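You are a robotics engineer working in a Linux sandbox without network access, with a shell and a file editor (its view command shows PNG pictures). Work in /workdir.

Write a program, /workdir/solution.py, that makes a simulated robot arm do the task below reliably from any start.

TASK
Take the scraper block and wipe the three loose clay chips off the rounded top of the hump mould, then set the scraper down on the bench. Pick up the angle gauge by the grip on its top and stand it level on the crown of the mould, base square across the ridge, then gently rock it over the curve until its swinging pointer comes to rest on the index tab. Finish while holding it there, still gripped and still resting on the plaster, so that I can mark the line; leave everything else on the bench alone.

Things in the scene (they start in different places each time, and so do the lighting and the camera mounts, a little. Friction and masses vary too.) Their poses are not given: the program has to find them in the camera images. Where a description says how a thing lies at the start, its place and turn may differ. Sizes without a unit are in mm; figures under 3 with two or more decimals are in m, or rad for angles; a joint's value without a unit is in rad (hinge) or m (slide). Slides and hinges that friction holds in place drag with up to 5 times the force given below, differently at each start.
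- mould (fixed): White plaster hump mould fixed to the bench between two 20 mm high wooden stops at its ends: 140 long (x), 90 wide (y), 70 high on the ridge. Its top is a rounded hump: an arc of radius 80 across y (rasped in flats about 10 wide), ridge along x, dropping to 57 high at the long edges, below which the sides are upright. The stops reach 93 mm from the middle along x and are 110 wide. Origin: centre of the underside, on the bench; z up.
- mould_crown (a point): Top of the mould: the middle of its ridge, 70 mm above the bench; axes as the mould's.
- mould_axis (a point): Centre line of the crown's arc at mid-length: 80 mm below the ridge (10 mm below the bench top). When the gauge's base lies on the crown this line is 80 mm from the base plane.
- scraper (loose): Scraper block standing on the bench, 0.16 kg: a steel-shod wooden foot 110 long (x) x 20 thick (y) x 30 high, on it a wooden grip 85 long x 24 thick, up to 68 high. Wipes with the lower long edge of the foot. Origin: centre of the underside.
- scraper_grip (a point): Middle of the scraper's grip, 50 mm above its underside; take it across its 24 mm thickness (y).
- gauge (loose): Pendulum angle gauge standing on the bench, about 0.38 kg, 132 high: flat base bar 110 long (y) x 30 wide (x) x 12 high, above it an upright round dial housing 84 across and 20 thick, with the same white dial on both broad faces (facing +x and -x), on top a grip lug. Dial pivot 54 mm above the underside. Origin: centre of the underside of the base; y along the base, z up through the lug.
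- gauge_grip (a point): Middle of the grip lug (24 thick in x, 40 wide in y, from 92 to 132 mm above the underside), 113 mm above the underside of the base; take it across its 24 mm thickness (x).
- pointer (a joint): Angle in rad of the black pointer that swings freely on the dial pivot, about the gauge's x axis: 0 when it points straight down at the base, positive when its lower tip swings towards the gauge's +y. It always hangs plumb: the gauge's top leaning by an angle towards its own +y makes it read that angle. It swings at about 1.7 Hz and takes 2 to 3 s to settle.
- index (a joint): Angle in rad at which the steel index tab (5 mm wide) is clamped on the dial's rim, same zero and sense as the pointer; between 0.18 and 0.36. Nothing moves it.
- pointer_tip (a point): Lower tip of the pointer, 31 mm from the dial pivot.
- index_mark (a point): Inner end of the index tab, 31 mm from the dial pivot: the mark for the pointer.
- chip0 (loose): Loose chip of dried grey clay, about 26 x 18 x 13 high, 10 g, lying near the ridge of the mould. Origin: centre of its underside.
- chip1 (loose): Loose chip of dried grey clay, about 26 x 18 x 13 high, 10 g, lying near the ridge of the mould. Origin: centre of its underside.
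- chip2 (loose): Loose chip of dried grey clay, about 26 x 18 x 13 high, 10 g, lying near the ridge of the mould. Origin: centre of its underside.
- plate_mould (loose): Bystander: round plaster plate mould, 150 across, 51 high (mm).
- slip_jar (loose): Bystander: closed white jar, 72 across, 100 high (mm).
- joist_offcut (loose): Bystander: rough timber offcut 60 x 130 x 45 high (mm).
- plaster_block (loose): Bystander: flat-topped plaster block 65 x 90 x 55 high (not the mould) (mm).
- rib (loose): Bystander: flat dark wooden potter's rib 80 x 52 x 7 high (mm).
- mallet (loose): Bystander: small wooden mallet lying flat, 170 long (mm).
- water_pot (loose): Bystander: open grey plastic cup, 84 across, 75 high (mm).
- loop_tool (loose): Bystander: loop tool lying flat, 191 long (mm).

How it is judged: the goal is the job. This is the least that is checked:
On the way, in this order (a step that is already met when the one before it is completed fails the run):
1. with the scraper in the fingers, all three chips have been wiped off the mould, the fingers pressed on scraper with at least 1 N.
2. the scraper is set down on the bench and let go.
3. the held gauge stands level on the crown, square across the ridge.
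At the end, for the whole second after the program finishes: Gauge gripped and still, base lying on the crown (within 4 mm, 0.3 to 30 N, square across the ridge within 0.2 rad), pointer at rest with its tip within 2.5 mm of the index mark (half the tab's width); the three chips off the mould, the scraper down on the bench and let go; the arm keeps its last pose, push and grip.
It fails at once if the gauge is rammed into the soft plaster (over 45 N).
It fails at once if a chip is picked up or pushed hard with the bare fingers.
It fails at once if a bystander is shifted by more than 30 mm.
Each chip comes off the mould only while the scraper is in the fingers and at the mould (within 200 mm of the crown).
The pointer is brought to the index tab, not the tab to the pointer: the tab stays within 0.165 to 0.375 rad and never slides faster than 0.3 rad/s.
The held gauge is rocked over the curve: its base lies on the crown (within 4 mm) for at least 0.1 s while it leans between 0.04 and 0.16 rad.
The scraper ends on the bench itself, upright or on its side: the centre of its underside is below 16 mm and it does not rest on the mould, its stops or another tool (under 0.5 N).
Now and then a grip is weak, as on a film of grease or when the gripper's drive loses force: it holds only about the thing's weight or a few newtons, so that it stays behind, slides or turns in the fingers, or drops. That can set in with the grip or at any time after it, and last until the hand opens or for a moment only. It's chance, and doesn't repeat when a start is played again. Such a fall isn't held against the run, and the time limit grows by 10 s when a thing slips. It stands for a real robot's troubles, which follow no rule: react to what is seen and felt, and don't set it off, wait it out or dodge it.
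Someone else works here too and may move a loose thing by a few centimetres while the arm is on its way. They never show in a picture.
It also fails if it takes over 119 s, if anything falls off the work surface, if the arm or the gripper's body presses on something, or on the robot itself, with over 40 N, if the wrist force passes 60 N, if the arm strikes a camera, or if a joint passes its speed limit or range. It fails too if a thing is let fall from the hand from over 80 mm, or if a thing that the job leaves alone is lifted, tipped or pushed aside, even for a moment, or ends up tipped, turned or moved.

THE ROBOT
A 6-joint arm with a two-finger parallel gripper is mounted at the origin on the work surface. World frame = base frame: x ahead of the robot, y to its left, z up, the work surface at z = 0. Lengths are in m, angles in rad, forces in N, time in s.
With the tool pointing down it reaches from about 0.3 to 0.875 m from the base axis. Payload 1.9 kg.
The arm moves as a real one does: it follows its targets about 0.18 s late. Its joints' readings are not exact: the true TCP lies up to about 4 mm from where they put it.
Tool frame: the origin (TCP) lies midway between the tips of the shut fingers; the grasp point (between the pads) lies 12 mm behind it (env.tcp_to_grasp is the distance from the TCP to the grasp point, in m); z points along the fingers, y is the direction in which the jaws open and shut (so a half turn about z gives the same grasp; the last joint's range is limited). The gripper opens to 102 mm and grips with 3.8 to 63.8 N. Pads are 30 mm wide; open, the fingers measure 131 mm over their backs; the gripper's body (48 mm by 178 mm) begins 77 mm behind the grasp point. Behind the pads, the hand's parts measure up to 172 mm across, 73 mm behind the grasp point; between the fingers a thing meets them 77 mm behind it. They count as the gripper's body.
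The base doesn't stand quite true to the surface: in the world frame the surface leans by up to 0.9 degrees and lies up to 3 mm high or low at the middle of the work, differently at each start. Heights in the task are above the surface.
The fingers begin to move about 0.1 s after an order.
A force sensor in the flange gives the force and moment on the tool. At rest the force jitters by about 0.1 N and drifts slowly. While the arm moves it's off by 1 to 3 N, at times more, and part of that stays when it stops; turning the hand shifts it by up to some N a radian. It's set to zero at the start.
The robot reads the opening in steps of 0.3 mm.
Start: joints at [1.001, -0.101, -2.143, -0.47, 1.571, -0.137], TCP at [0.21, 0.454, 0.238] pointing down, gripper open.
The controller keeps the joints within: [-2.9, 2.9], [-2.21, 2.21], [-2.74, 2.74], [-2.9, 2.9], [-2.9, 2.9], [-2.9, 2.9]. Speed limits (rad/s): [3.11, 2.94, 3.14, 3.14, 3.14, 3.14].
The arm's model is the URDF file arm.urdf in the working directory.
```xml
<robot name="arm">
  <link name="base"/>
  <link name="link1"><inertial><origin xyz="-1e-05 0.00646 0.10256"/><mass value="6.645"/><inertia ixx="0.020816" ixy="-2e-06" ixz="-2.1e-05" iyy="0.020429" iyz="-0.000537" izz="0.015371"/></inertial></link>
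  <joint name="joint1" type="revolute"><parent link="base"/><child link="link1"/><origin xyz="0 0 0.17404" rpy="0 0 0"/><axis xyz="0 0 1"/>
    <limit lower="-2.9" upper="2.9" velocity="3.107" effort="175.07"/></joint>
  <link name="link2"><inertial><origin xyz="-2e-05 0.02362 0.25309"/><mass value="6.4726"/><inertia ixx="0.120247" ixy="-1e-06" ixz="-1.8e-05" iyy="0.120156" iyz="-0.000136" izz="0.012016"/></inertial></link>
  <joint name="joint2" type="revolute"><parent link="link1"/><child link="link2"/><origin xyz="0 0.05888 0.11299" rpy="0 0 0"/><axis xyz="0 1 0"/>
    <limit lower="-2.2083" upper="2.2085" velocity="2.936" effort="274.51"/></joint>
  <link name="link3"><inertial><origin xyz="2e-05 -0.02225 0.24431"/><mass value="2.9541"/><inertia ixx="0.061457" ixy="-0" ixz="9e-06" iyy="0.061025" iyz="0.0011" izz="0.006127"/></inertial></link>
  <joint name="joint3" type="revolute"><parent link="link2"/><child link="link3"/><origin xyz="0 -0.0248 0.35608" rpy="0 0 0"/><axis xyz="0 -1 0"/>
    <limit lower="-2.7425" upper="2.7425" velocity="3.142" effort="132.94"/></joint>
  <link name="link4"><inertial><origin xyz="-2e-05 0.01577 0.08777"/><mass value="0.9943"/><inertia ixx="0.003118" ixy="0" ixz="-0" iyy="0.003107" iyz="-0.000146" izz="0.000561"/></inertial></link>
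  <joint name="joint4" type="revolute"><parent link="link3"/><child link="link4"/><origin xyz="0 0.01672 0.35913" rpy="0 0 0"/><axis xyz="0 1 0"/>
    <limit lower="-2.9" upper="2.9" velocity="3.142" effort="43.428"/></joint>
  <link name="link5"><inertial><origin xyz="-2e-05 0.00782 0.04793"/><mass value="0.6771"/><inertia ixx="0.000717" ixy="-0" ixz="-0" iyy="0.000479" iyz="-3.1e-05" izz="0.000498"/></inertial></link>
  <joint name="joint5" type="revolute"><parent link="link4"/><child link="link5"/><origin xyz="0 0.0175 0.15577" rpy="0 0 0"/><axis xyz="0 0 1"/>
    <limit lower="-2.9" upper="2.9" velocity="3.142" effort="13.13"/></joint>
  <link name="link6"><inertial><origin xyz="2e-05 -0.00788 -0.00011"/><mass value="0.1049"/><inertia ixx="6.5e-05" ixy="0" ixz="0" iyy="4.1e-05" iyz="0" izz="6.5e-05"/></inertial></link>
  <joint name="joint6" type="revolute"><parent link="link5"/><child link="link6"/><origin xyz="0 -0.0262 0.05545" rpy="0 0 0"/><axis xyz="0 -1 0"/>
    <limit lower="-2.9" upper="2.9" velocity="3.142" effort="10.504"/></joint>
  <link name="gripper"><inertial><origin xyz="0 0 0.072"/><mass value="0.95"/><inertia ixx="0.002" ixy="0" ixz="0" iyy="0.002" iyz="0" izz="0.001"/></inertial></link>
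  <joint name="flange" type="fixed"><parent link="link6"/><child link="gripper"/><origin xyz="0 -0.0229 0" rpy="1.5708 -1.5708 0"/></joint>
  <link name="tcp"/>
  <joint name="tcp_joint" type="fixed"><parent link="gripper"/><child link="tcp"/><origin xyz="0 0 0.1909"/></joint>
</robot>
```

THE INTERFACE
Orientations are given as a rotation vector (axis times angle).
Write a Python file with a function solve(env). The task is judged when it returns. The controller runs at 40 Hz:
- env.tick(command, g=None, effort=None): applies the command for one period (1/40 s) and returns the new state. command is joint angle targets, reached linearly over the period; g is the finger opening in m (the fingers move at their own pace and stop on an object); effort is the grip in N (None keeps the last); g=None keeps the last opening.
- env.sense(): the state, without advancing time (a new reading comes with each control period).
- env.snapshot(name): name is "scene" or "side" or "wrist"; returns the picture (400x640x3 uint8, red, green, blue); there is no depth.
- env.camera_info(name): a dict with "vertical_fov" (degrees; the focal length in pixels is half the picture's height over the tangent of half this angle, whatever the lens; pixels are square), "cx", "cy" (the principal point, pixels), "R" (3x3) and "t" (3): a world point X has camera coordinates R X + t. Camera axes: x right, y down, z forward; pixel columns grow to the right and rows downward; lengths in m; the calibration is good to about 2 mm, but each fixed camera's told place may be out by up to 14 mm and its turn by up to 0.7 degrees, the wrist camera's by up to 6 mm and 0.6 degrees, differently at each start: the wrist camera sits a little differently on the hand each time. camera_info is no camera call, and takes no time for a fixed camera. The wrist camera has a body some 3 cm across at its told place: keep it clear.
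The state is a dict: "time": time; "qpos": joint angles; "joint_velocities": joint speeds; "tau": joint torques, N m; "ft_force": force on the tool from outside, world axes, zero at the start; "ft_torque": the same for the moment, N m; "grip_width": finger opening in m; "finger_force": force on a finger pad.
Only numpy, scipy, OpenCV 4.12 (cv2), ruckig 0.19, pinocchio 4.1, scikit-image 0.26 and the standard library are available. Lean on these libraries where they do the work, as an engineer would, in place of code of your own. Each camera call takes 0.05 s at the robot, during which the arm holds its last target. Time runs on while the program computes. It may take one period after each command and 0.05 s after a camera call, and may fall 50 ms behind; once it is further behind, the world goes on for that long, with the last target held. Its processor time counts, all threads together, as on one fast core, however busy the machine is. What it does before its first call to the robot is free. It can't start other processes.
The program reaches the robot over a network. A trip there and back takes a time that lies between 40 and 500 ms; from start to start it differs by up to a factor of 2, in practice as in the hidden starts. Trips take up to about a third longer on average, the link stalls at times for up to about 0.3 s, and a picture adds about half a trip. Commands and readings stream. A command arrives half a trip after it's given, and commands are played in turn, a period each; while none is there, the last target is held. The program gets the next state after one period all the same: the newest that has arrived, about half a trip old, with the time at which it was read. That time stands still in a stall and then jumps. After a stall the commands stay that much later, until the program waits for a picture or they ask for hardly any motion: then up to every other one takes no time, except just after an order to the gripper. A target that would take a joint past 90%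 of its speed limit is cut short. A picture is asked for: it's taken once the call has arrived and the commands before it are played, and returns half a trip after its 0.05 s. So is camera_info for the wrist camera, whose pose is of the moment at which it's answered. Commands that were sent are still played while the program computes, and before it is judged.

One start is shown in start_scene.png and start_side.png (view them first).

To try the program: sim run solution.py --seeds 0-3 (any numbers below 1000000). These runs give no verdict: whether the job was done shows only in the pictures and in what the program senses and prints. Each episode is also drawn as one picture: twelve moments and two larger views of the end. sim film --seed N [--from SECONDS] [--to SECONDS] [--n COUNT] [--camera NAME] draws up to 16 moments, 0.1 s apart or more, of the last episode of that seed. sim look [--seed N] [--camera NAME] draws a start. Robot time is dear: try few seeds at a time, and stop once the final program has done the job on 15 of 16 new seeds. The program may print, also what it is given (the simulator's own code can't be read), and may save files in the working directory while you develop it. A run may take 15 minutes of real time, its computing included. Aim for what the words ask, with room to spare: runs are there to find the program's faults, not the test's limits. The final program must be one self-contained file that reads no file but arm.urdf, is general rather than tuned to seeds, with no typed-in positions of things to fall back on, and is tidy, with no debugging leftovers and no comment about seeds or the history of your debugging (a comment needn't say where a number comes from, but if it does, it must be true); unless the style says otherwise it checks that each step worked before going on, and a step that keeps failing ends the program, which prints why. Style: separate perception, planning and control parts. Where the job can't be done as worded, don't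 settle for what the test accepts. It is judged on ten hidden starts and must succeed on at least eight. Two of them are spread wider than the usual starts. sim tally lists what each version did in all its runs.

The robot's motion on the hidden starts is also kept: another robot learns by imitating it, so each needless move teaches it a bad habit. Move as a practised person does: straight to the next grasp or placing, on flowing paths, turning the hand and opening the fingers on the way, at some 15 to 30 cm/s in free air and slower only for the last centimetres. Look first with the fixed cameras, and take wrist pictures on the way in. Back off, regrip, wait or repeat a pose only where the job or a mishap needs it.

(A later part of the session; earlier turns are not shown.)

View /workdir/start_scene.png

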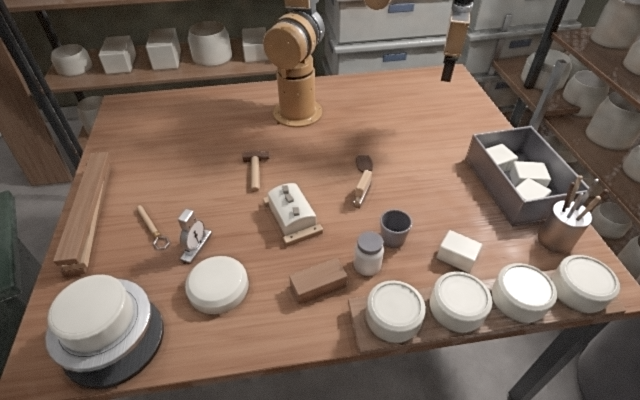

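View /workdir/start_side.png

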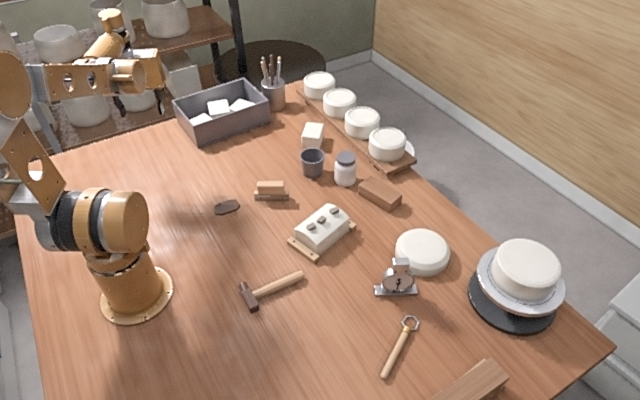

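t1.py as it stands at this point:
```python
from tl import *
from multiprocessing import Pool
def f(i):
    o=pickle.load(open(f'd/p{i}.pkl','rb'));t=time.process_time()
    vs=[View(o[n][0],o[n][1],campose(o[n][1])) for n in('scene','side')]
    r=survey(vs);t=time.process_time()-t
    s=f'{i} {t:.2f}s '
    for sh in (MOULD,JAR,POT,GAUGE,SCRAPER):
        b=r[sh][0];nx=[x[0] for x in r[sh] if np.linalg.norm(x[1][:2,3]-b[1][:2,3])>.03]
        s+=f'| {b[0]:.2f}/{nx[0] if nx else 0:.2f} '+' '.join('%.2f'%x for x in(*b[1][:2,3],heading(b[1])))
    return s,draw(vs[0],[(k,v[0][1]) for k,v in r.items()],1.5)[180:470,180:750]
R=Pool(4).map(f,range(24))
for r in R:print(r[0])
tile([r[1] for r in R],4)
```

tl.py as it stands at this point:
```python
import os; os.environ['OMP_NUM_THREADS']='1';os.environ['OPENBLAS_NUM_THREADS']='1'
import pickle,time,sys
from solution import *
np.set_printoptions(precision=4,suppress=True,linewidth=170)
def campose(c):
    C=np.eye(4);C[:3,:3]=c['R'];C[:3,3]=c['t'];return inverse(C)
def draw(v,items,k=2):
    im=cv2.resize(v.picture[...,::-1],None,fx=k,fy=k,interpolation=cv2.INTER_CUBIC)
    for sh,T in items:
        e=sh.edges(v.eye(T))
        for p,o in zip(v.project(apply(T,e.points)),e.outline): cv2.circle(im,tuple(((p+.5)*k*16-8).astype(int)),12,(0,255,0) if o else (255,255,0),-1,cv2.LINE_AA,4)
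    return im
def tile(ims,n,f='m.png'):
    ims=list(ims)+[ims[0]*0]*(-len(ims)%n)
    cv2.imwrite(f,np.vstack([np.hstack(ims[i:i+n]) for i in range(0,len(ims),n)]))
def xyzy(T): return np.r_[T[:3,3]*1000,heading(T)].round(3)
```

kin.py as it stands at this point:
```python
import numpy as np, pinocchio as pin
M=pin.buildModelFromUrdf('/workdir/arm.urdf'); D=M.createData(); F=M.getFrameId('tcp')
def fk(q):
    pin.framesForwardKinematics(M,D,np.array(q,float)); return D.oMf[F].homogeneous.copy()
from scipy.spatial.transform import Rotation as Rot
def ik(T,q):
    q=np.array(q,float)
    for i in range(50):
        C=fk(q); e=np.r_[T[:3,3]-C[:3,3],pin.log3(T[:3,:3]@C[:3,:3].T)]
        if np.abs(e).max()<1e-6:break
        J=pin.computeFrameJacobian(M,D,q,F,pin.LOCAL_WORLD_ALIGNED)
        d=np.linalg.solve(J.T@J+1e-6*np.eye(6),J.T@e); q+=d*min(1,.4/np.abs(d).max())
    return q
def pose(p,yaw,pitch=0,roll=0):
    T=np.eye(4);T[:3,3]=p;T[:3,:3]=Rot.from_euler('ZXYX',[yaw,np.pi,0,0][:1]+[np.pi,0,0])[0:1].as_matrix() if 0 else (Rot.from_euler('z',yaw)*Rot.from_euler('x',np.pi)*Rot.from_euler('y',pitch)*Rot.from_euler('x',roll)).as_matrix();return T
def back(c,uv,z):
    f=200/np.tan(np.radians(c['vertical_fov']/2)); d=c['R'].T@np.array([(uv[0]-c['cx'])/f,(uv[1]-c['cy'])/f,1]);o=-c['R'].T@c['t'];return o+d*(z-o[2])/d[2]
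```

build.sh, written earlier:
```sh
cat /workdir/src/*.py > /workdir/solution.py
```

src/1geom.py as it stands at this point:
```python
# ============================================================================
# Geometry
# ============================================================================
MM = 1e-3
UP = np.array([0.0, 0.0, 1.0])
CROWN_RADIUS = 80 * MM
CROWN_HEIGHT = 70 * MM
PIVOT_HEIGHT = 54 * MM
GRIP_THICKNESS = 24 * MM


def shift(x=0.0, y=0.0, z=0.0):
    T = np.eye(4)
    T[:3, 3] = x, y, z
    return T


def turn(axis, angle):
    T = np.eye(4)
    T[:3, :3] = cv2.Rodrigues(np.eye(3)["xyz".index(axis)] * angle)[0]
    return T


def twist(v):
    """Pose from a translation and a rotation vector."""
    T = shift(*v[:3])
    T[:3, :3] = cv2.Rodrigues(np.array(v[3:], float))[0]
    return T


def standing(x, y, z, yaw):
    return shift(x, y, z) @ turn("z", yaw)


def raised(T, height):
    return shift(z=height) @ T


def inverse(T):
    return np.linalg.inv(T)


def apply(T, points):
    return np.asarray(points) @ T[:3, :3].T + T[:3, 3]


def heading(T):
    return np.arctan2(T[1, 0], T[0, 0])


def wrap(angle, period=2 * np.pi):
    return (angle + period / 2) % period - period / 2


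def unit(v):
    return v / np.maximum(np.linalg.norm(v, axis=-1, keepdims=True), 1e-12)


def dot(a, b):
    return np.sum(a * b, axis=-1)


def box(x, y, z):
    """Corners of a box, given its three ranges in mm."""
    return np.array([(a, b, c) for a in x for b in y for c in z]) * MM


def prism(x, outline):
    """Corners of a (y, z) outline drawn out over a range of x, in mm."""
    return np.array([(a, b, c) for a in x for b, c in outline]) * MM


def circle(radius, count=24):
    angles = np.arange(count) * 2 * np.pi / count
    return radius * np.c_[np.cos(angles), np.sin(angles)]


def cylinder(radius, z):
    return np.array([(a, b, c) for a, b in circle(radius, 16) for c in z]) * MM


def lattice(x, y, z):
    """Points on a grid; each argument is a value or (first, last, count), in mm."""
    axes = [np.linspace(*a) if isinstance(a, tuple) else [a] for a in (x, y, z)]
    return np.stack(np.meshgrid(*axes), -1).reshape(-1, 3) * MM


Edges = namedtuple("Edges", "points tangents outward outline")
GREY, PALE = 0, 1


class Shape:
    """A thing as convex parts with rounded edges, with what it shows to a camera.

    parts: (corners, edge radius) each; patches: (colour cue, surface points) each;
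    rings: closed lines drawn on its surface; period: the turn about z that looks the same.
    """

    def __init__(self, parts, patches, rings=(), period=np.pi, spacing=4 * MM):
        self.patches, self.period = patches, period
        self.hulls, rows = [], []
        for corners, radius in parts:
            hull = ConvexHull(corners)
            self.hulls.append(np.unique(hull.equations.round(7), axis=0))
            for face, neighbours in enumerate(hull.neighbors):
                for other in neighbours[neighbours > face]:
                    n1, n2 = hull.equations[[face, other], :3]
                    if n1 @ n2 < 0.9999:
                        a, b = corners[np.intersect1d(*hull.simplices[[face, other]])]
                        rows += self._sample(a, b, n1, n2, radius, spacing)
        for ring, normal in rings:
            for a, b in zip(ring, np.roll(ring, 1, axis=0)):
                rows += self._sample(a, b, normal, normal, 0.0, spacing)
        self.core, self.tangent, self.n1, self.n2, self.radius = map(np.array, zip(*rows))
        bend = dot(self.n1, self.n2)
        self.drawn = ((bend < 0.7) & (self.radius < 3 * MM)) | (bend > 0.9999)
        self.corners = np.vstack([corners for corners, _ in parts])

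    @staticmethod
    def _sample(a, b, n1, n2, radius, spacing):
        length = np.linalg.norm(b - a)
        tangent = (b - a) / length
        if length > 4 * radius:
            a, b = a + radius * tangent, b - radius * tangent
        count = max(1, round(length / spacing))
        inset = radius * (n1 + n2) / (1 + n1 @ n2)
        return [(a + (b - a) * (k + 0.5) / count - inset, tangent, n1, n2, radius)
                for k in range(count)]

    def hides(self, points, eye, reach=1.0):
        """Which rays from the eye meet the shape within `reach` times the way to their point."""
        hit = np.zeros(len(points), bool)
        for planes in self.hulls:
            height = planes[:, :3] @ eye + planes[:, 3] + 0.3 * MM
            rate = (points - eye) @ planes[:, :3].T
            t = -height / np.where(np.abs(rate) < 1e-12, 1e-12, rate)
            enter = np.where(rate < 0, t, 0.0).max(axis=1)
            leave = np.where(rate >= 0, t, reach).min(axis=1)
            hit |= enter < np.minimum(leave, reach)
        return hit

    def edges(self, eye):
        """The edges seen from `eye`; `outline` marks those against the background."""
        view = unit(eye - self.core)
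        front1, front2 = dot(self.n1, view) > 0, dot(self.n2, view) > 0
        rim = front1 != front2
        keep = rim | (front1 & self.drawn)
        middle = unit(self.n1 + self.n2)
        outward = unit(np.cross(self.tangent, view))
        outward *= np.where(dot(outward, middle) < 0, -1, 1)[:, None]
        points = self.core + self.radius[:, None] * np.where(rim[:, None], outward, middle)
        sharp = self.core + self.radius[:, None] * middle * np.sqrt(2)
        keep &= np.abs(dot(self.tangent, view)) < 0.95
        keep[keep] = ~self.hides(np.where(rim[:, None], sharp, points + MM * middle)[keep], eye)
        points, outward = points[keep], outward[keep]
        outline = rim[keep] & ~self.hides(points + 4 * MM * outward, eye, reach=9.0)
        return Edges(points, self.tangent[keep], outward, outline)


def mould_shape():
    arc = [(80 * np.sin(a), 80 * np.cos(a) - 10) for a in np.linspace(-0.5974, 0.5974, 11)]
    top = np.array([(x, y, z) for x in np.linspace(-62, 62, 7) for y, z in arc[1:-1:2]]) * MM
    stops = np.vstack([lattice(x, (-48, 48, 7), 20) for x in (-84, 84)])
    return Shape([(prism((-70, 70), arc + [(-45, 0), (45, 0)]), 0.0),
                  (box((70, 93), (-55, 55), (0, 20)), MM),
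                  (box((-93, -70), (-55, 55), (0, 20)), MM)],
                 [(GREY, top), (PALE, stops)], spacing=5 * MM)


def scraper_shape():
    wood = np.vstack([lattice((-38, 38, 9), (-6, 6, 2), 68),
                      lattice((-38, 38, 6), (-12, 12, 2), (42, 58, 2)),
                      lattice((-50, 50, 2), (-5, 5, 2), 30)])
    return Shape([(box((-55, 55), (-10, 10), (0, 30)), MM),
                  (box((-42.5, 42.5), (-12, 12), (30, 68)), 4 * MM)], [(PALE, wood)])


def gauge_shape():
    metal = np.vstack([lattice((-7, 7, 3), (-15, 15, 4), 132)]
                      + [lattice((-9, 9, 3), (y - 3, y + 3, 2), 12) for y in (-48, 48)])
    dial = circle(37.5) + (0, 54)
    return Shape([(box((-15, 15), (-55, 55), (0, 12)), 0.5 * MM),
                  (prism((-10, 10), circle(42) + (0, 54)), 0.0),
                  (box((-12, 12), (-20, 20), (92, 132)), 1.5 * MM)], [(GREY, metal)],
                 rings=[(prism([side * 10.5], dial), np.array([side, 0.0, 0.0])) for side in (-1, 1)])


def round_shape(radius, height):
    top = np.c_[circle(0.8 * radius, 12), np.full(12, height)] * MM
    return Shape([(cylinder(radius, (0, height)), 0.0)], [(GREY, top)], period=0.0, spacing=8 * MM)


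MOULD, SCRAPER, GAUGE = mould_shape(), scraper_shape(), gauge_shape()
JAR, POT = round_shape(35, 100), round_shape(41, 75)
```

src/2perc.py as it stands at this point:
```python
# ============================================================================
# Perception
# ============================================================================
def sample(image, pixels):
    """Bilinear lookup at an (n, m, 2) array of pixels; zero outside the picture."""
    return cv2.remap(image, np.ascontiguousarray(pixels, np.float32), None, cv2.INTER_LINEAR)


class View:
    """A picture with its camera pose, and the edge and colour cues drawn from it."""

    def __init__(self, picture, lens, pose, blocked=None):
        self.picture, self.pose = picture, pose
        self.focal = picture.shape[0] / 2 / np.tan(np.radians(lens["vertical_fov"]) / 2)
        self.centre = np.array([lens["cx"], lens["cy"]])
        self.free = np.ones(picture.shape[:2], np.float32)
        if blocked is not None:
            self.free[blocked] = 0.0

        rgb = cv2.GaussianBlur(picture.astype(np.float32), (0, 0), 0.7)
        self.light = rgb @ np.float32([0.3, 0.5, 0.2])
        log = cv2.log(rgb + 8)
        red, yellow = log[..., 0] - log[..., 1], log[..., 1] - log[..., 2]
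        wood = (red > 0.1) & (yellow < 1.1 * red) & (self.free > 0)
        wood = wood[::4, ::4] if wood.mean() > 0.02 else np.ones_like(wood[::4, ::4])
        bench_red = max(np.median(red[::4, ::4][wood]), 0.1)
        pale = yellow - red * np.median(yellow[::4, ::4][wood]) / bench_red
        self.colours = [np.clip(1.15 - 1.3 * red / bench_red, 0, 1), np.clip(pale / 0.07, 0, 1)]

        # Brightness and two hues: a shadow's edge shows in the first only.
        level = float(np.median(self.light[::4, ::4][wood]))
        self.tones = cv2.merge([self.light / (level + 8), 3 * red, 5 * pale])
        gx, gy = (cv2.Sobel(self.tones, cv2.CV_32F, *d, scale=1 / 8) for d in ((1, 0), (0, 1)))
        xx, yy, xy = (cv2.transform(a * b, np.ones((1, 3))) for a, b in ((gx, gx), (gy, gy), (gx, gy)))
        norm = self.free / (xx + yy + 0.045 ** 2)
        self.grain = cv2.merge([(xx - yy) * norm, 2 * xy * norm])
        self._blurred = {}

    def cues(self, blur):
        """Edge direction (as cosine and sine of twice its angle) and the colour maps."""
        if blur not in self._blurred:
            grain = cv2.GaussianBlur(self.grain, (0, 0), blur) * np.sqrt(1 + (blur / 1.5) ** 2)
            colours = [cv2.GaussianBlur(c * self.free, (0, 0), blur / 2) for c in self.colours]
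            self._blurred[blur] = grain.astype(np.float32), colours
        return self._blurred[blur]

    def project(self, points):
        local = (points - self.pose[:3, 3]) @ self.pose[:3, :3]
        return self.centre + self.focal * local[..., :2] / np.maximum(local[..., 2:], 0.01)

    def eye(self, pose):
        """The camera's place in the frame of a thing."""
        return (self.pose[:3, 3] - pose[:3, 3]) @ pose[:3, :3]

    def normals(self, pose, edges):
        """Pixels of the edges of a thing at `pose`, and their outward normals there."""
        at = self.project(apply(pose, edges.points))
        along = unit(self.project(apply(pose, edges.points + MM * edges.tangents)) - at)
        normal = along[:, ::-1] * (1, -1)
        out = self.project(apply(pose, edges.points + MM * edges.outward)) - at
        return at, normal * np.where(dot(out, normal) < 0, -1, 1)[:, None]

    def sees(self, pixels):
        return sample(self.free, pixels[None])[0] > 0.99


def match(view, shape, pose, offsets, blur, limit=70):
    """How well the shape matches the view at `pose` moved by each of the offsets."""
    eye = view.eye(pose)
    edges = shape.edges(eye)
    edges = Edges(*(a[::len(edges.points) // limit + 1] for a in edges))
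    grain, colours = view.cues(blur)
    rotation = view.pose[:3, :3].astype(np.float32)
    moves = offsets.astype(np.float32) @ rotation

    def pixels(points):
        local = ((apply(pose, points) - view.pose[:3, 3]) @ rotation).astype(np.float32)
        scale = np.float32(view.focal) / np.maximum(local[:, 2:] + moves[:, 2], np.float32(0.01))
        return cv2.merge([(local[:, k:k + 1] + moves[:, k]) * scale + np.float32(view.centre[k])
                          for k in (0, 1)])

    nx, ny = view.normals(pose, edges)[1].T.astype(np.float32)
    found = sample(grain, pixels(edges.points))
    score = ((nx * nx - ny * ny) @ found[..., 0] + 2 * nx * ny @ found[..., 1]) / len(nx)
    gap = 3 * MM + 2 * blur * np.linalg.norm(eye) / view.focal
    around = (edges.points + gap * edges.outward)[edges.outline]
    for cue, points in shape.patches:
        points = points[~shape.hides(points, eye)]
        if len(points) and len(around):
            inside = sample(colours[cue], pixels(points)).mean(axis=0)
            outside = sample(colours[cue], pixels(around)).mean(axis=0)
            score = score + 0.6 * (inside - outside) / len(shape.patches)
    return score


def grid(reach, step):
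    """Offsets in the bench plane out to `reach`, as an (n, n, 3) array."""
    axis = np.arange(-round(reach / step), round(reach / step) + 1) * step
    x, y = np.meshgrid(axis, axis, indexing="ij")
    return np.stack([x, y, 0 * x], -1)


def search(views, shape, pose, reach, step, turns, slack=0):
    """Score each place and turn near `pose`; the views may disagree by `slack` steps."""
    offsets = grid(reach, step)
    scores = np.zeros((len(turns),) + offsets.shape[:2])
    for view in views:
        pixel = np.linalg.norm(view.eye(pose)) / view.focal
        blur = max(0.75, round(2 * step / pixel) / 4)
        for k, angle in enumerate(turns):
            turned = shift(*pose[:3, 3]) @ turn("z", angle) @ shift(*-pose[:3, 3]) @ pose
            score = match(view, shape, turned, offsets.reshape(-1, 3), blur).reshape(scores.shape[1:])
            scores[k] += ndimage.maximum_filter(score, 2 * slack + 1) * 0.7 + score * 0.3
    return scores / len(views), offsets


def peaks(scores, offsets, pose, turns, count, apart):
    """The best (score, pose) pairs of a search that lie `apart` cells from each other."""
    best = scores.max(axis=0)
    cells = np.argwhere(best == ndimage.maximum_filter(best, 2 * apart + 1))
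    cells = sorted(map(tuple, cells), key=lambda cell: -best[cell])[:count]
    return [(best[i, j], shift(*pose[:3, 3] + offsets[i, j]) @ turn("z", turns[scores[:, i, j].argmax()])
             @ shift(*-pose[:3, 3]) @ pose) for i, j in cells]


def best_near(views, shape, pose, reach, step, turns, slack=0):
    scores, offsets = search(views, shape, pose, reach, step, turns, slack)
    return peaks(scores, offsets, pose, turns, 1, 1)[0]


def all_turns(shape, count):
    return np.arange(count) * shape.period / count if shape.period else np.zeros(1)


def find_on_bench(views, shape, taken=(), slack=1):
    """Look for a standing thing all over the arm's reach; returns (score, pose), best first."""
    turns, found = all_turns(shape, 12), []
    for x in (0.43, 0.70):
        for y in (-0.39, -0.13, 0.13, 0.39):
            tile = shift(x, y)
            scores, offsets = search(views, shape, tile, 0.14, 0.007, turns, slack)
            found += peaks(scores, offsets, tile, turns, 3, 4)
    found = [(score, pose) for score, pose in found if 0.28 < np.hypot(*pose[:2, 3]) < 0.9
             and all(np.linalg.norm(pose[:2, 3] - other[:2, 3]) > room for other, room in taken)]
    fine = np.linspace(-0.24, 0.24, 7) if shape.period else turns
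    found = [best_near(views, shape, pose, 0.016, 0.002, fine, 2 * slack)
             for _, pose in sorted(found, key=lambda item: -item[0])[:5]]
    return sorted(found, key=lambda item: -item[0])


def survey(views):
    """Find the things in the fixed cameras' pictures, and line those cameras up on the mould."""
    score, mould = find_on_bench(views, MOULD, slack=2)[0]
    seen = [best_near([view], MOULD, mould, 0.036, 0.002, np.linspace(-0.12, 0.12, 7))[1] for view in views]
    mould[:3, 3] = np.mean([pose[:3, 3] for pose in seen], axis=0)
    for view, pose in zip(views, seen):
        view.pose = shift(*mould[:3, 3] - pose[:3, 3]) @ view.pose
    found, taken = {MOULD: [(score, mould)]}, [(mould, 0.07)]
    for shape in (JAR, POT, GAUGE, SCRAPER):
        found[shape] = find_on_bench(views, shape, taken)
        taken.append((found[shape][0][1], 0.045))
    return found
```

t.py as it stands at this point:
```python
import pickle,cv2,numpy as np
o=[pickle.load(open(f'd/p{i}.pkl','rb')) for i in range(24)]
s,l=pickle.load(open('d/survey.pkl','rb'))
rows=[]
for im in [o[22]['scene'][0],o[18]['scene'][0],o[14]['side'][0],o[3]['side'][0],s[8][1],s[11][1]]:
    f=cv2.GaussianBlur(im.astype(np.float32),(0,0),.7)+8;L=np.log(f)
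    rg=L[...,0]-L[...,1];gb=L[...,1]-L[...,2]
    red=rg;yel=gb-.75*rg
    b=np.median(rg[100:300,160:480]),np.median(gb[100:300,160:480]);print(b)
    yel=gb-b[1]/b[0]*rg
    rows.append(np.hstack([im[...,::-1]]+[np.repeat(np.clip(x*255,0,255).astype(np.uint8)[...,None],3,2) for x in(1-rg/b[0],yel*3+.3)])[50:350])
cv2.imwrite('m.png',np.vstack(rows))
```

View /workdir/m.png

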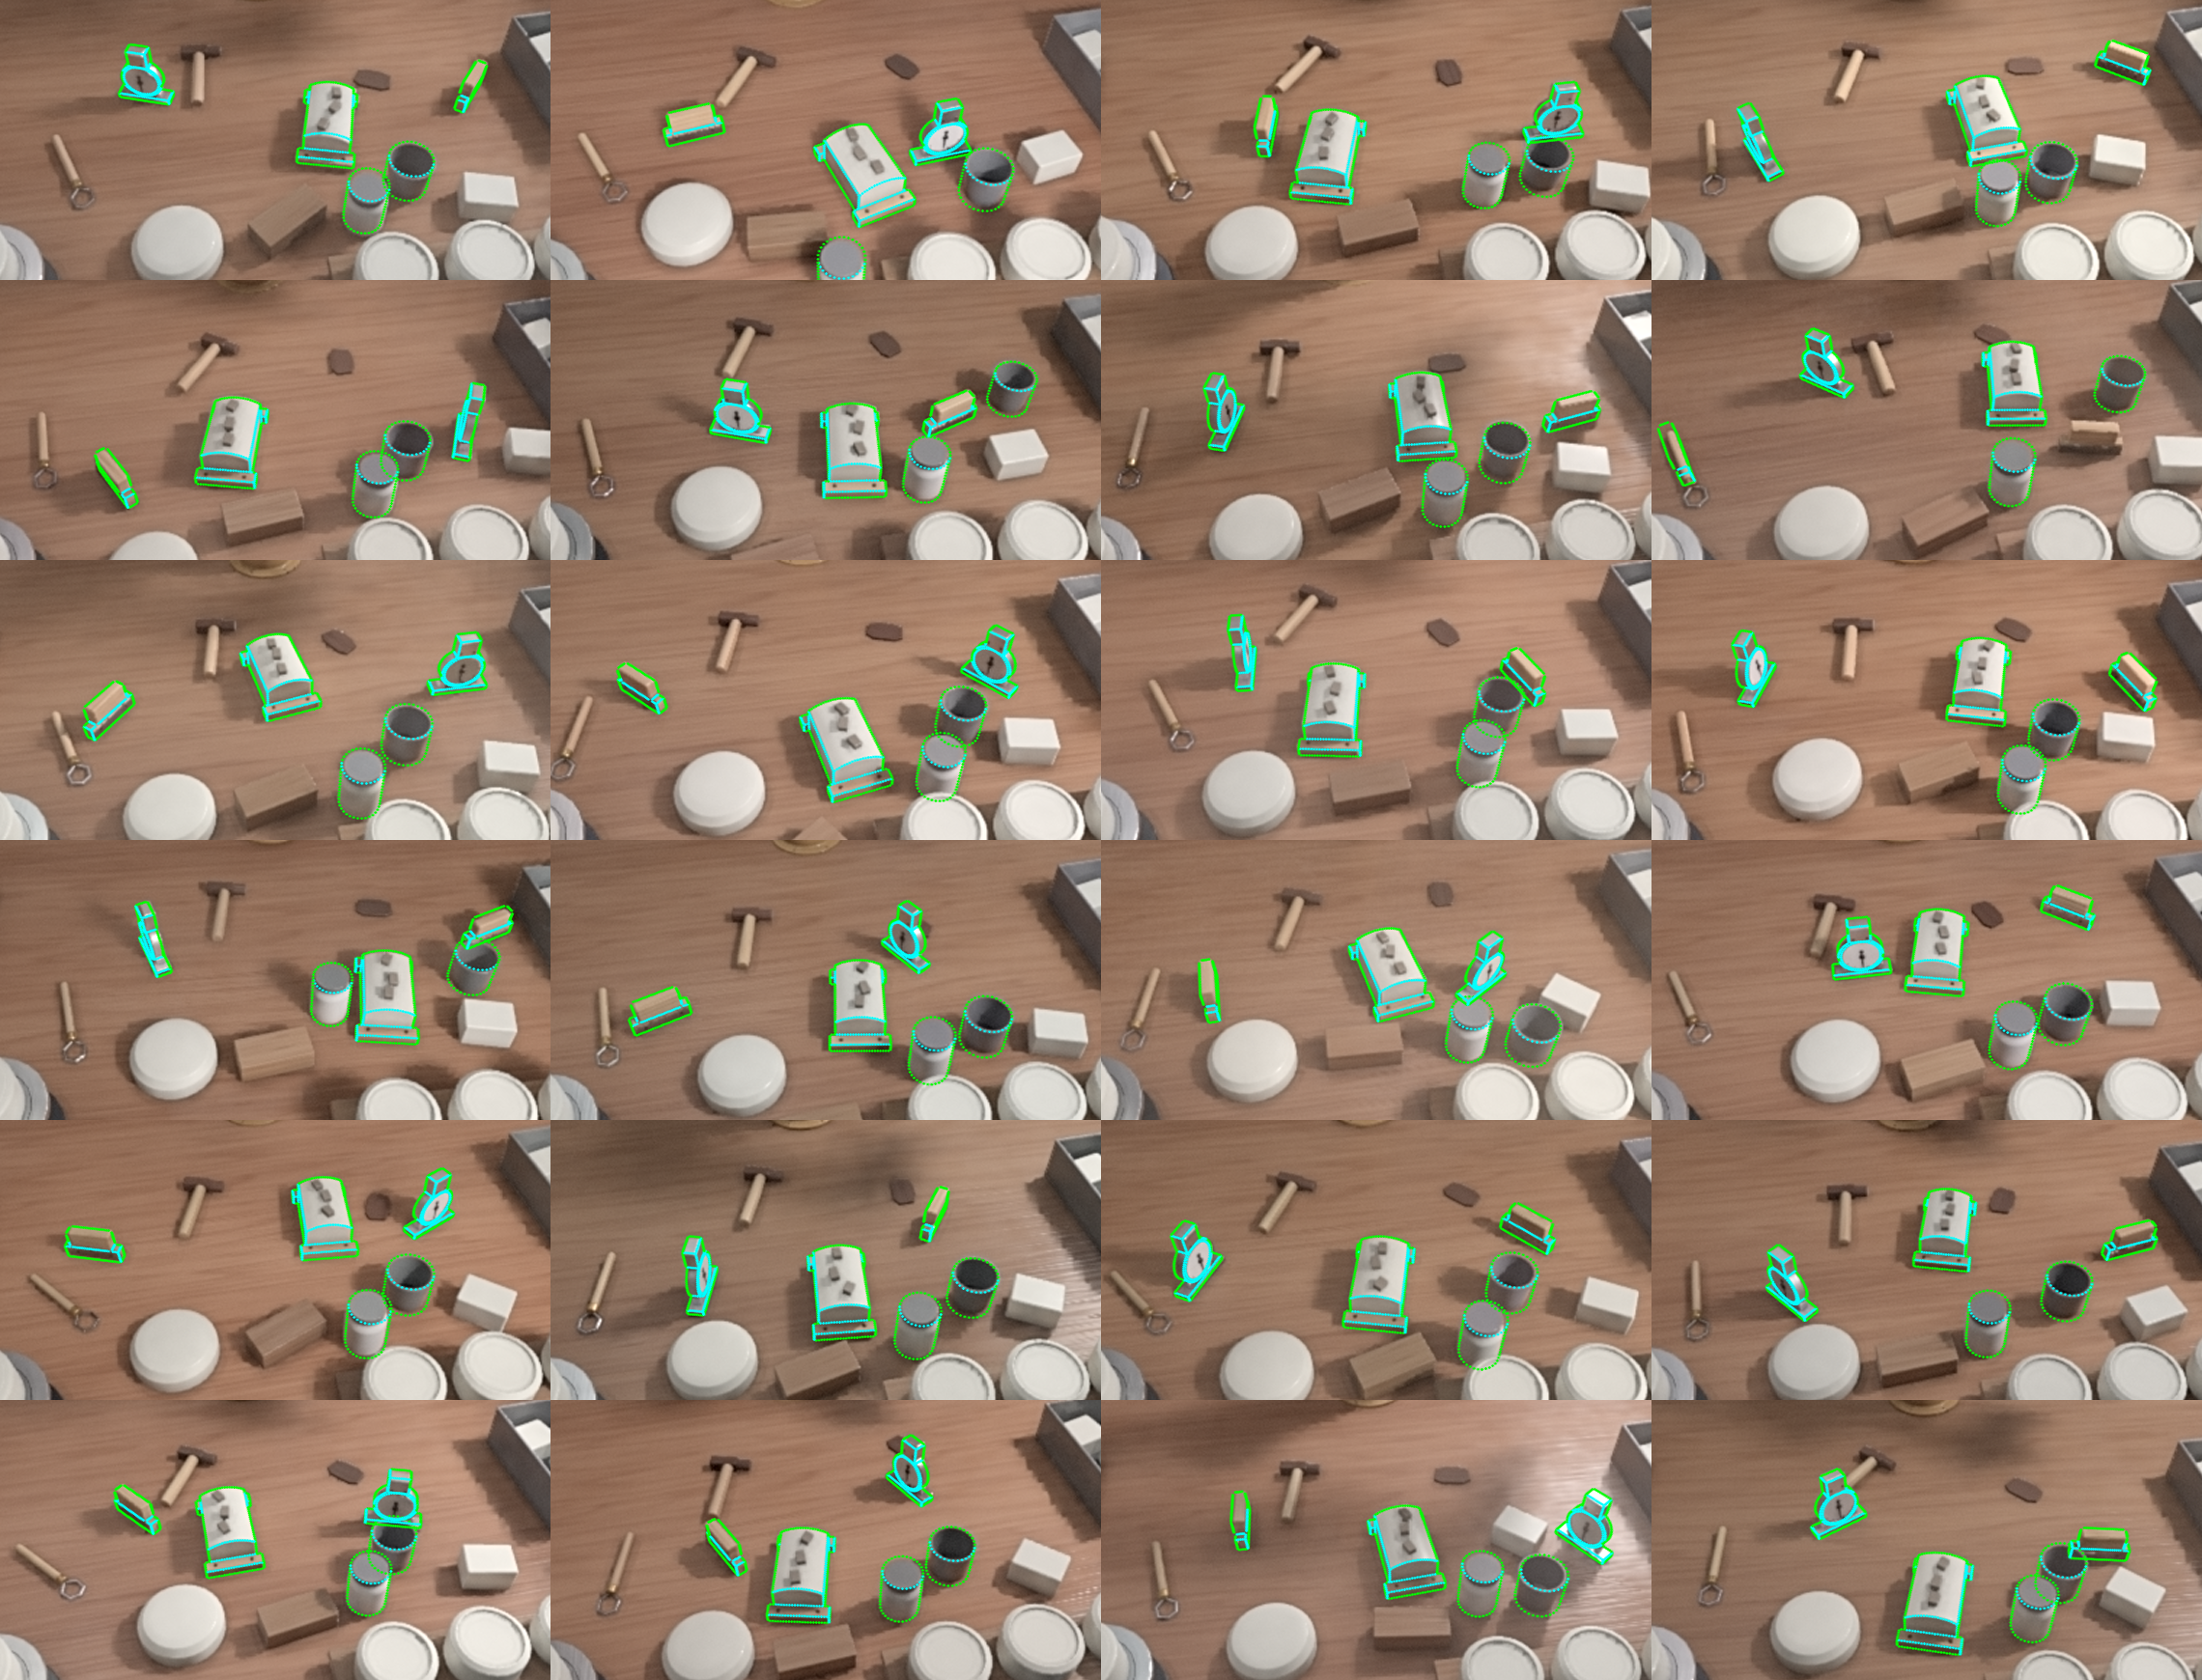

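```bash
cd /workdir; python - <<'E'
import re
p='src/1geom.py';s=open(p).read()
s=s.replace("GREY, PALE = 0, 1","GREY, PALE, DARK = range(3)")
s=s.replace("""                      lattice((-50, 50, 2), (-5, 5, 2), 30)])
""","""                      lattice((-50, 50, 2), (-5, 5, 2), 30)])
    shoe = lattice((-48, 48, 9), (-10, 10, 2), (6, 16, 2))
""").replace("4 * MM)], [(PALE, wood)])","4 * MM)],\n                 [(PALE, wood, 0.5), (DARK, shoe, 0.4)])")
s=s.replace("[(GREY, top), (PALE, stops)]","[(GREY, top, 0.3), (PALE, stops, 0.3)]").replace("[(GREY, metal)]","[(GREY, metal, 0.6)]").replace("[(GREY, top)]","[(GREY, top, 0.6)]").replace("(colour cue, surface points)","(colour cue, surface points, weight)")
open(p,'w').write(s)
p='src/2perc.py';s=open(p).read()
s=s.replace("for cue, points in shape.patches","for cue, points, weight in shape.patches").replace("0.6 * (inside - outside) / len(shape.patches)","weight * (inside - outside)")
s=s.replace("""        self.colours = [np.clip(1.15 - 1.3 * red / bench_red, 0, 1), np.clip(pale / 0.07, 0, 1)]
""","""        nearby = cv2.blur(self.light, (41, 41)) + 1
        self.colours = [np.clip(cue, 0, 1) for cue in (
            1.15 - 1.3 * red / bench_red, pale / 0.07, 3 * (1 - self.light / nearby))]
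""")
s+='''def edge_offsets(view, at, normal, window):
    """Distance along each normal to the clearest edge within `window` pixels, and its strength."""
    steps = np.arange(-window - 1, window + 1.01, 0.5)
    line = at[:, None] + steps[:, None] * normal[:, None]
    along = normal[:, None, ::-1] * (1, -1)
    tones = sum(sample(view.tones, line + k * along) for k in (-1, 0, 1)) / 3
    slope = np.linalg.norm(tones[:, 2:] - tones[:, :-2], axis=-1)
    steps, middle = steps[1:-1], slope[:, 1:-1]
    crest = (middle >= slope[:, :-2]) & (middle > slope[:, 2:])
    merit = crest * middle * np.exp(-0.5 * (steps[1:-1] / window) ** 2)
    rows, k = np.arange(len(at)), merit.argmax(axis=1) + 1
    a, b, c = slope[rows, k - 1], slope[rows, k], slope[rows, k + 1]
    offset = steps[k] + 0.25 * np.clip((a - c) / np.minimum(a - 2 * b + c, -1e-9), -1, 1)
    usable = crest.any(axis=1) & view.sees(line[:, 0]) & view.sees(line[:, -1])
    return offset, usable * b ** 2 / (b ** 2 + 0.06 ** 2)


Fit = namedtuple("Fit", "pose quality")


def fit(view, shape, start, spread, windows=(5, 4, 3, 2, 2, 2)):
    """Fit the shape's edges to the view. `spread` is how far the six coordinates of the pose
    (in the thing's own frame) may be off; quality is the share of the edges found in place."""
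    spread, state = np.maximum(spread, 1e-6), np.zeros(6)
    for window in windows:
        pose = start @ twist(state)
        edges = shape.edges(view.eye(pose))
        at, normal = view.normals(pose, edges)
        offset, strength = edge_offsets(view, at, normal, window)
        moved = [view.project(apply(start @ twist(state + 1e-5 * axis), edges.points)) for axis in np.eye(6)]
        J = np.stack([dot(pixels - at, normal) / 1e-5 for pixels in moved], axis=1)
        step = np.zeros(6)
        for scale in (window, window / 2, window / 3, window / 3):
            weight = 0.5 * strength / (1 + ((offset - J @ step) / scale) ** 2) ** 2
            step = np.linalg.solve(J.T * weight @ J + np.diag(spread ** -2.0),
                                   J.T @ (weight * offset) - state / spread ** 2)
        state += step
    in_place = strength * (np.abs(offset - J @ step) < 1.0)
    return Fit(start @ twist(state), in_place.sum() / max(view.sees(at).sum(), 0.3 * len(at), 1))


'''
open(p,'w').write(s)
E
sh build.sh; python t1.py | cut -d'|' -f1,6
cat > t2.py <<'E'
from tl import *
import kin
s,l=pickle.load(open('d/survey.pkl','rb'))
C0=inverse(kin.fk(s[2][2]['qpos']))@campose(s[2][3]);print(C0, Rotation.from_matrix(C0[:3,:3]).as_rotvec())
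G={MOULD:standing(.64,.03,0,.26),GAUGE:standing(.617,.19,0,.08),SCRAPER:standing(.486,-.264,0,1.73)}
ims=[]
for i,shs in [(1,[MOULD,GAUGE]),(2,[MOULD,GAUGE]),(3,[MOULD,GAUGE]),(4,[GAUGE]),(5,[GAUGE]),(6,[MOULD,GAUGE]),(7,[GAUGE]),(8,[SCRAPER]),(9,[SCRAPER]),(10,[SCRAPER]),(11,[SCRAPER])]:
    _,im,st,c=s[i+2];b=np.zeros((400,640),bool);b[320:]=1
    t=time.process_time()
    v=View(im,c,kin.fk(st['qpos'])@C0,b);it=[]
    for sh in shs:
        sc,T=best_near([v],sh,G[sh],.05,.004,np.linspace(-.4,.4,9));t1=time.process_time()-t
        F=fit(v,sh,T,[.01,.01,.01,.01,.01,.1]);it.append((sh,F.pose));print(i,list(G).index(sh),round(sc,2),xyzy(F.pose),round(F.quality,2),t1,time.process_time()-t)
    ims.append(draw(v,it,1.5)[:480])
tile(ims[:1]+ims[2:4]+ims[5:9]+ims[10:],2)
E
python t2.py
```

View /workdir/m.png

```text
0 2.73s | 0.67/0.63 0.55 -0.43 0.44
1 2.66s | 1.21/0.93 0.48 -0.27 1.73
2 2.67s | 1.11/0.85 0.51 -0.24 -0.16
3 2.79s | 1.09/0.72 0.43 0.40 0.87
4 2.83s | 1.13/0.66 0.62 -0.32 0.60
5 2.81s | 1.09/0.80 0.58 0.21 1.93
6 2.68s | 0.71/0.50 0.61 0.37 1.65
7 2.69s | 0.86/0.86 0.56 -0.49 0.34
8 2.61s | 0.91/0.65 0.52 -0.37 2.44
9 2.78s | 0.90/0.57 0.47 -0.36 0.79
10 2.62s | 1.03/0.96 0.57 0.29 0.34
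11 2.61s | 0.91/0.59 0.55 0.38 0.34
12 2.75s | 0.74/0.61 0.58 -0.44 0.18
13 2.78s | 1.21/0.72 0.56 -0.35 1.91
14 2.61s | 1.01/0.57 0.56 -0.34 0.08
15 2.61s | 1.12/1.00 0.41 0.31 0.87
16 2.61s | 1.33/0.91 0.47 -0.37 1.23
17 2.66s | 0.96/0.64 0.46 0.22 2.54
18 2.76s | 1.16/0.94 0.53 0.29 0.71
19 2.70s | 0.91/0.71 0.55 0.39 1.75
20 2.62s | 1.28/0.97 0.44 -0.29 0.63
21 2.84s | 0.96/0.55 0.54 -0.22 0.44
22 2.89s | 1.07/0.71 0.45 -0.30 0.00
23 2.80s | 1.02/0.66 0.56 0.29 1.49
[[ 0.0002 -0.9722 -0.2341  0.0679]
 [ 1.      0.0002 -0.     -0.0172]
 [ 0.     -0.2341  0.9722 -0.1713]
 [ 0.      0.      0.      1.    ]] [-0.1855 -0.1855  1.5626]
1 0 1.75 [634.813  37.611   1.537   0.264] 0.89 0.05715045200000002 0.06778711600000009
1 1 1.47 [597.861 201.694  -7.193   0.116] 0.53 0.09144789500000006 0.10299166900000001
2 0 1.4 [632.847  36.198   0.936   0.266] 0.76 0.054722670000000084 0.06533099400000009
2 1 1.49 [598.648 195.537  -0.292   0.14 ] 0.52 0.08950109400000006 0.10053172799999999
3 0 1.48 [634.071  36.85    0.759   0.264] 0.78 0.04184421599999999 0.052519480999999923
3 1 1.46 [601.327 196.824   1.869   0.113] 0.66 0.07392744899999992 0.08416309299999991
4 1 1.25 [604.335 189.027  -2.002   0.112] 0.48 0.03415456300000008 0.04591467800000004
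5 1 1.52 [600.439 189.303   2.348   0.114] 0.62 0.031882231999999955 0.04202871599999991
6 0 1.36 [635.468  37.139  -0.086   0.267] 0.6 0.039395124999999975 0.05054511900000003
6 1 1.21 [601.517 196.924   0.322   0.109] 0.54 0.07131701700000004 0.08272637199999988
7 1 1.47 [600.124 189.811  -0.15    0.129] 0.65 0.029328680999999968 0.037688343999999985
8 2 1.25 [ 476.367 -266.695    4.688    1.714] 0.73 0.025082570000000137 0.03110200200000013
9 2 1.48 [ 476.625 -267.256    4.525    1.712] 0.72 0.02838613099999998 0.03465859299999985
10 2 1.27 [ 479.16  -266.172   -3.264    1.669] 0.4 0.03714102400000008 0.04386715699999999
11 2 1.37 [ 470.59  -265.085    0.027    1.722] 0.56 0.03222398199999987 0.039495934999999927
```

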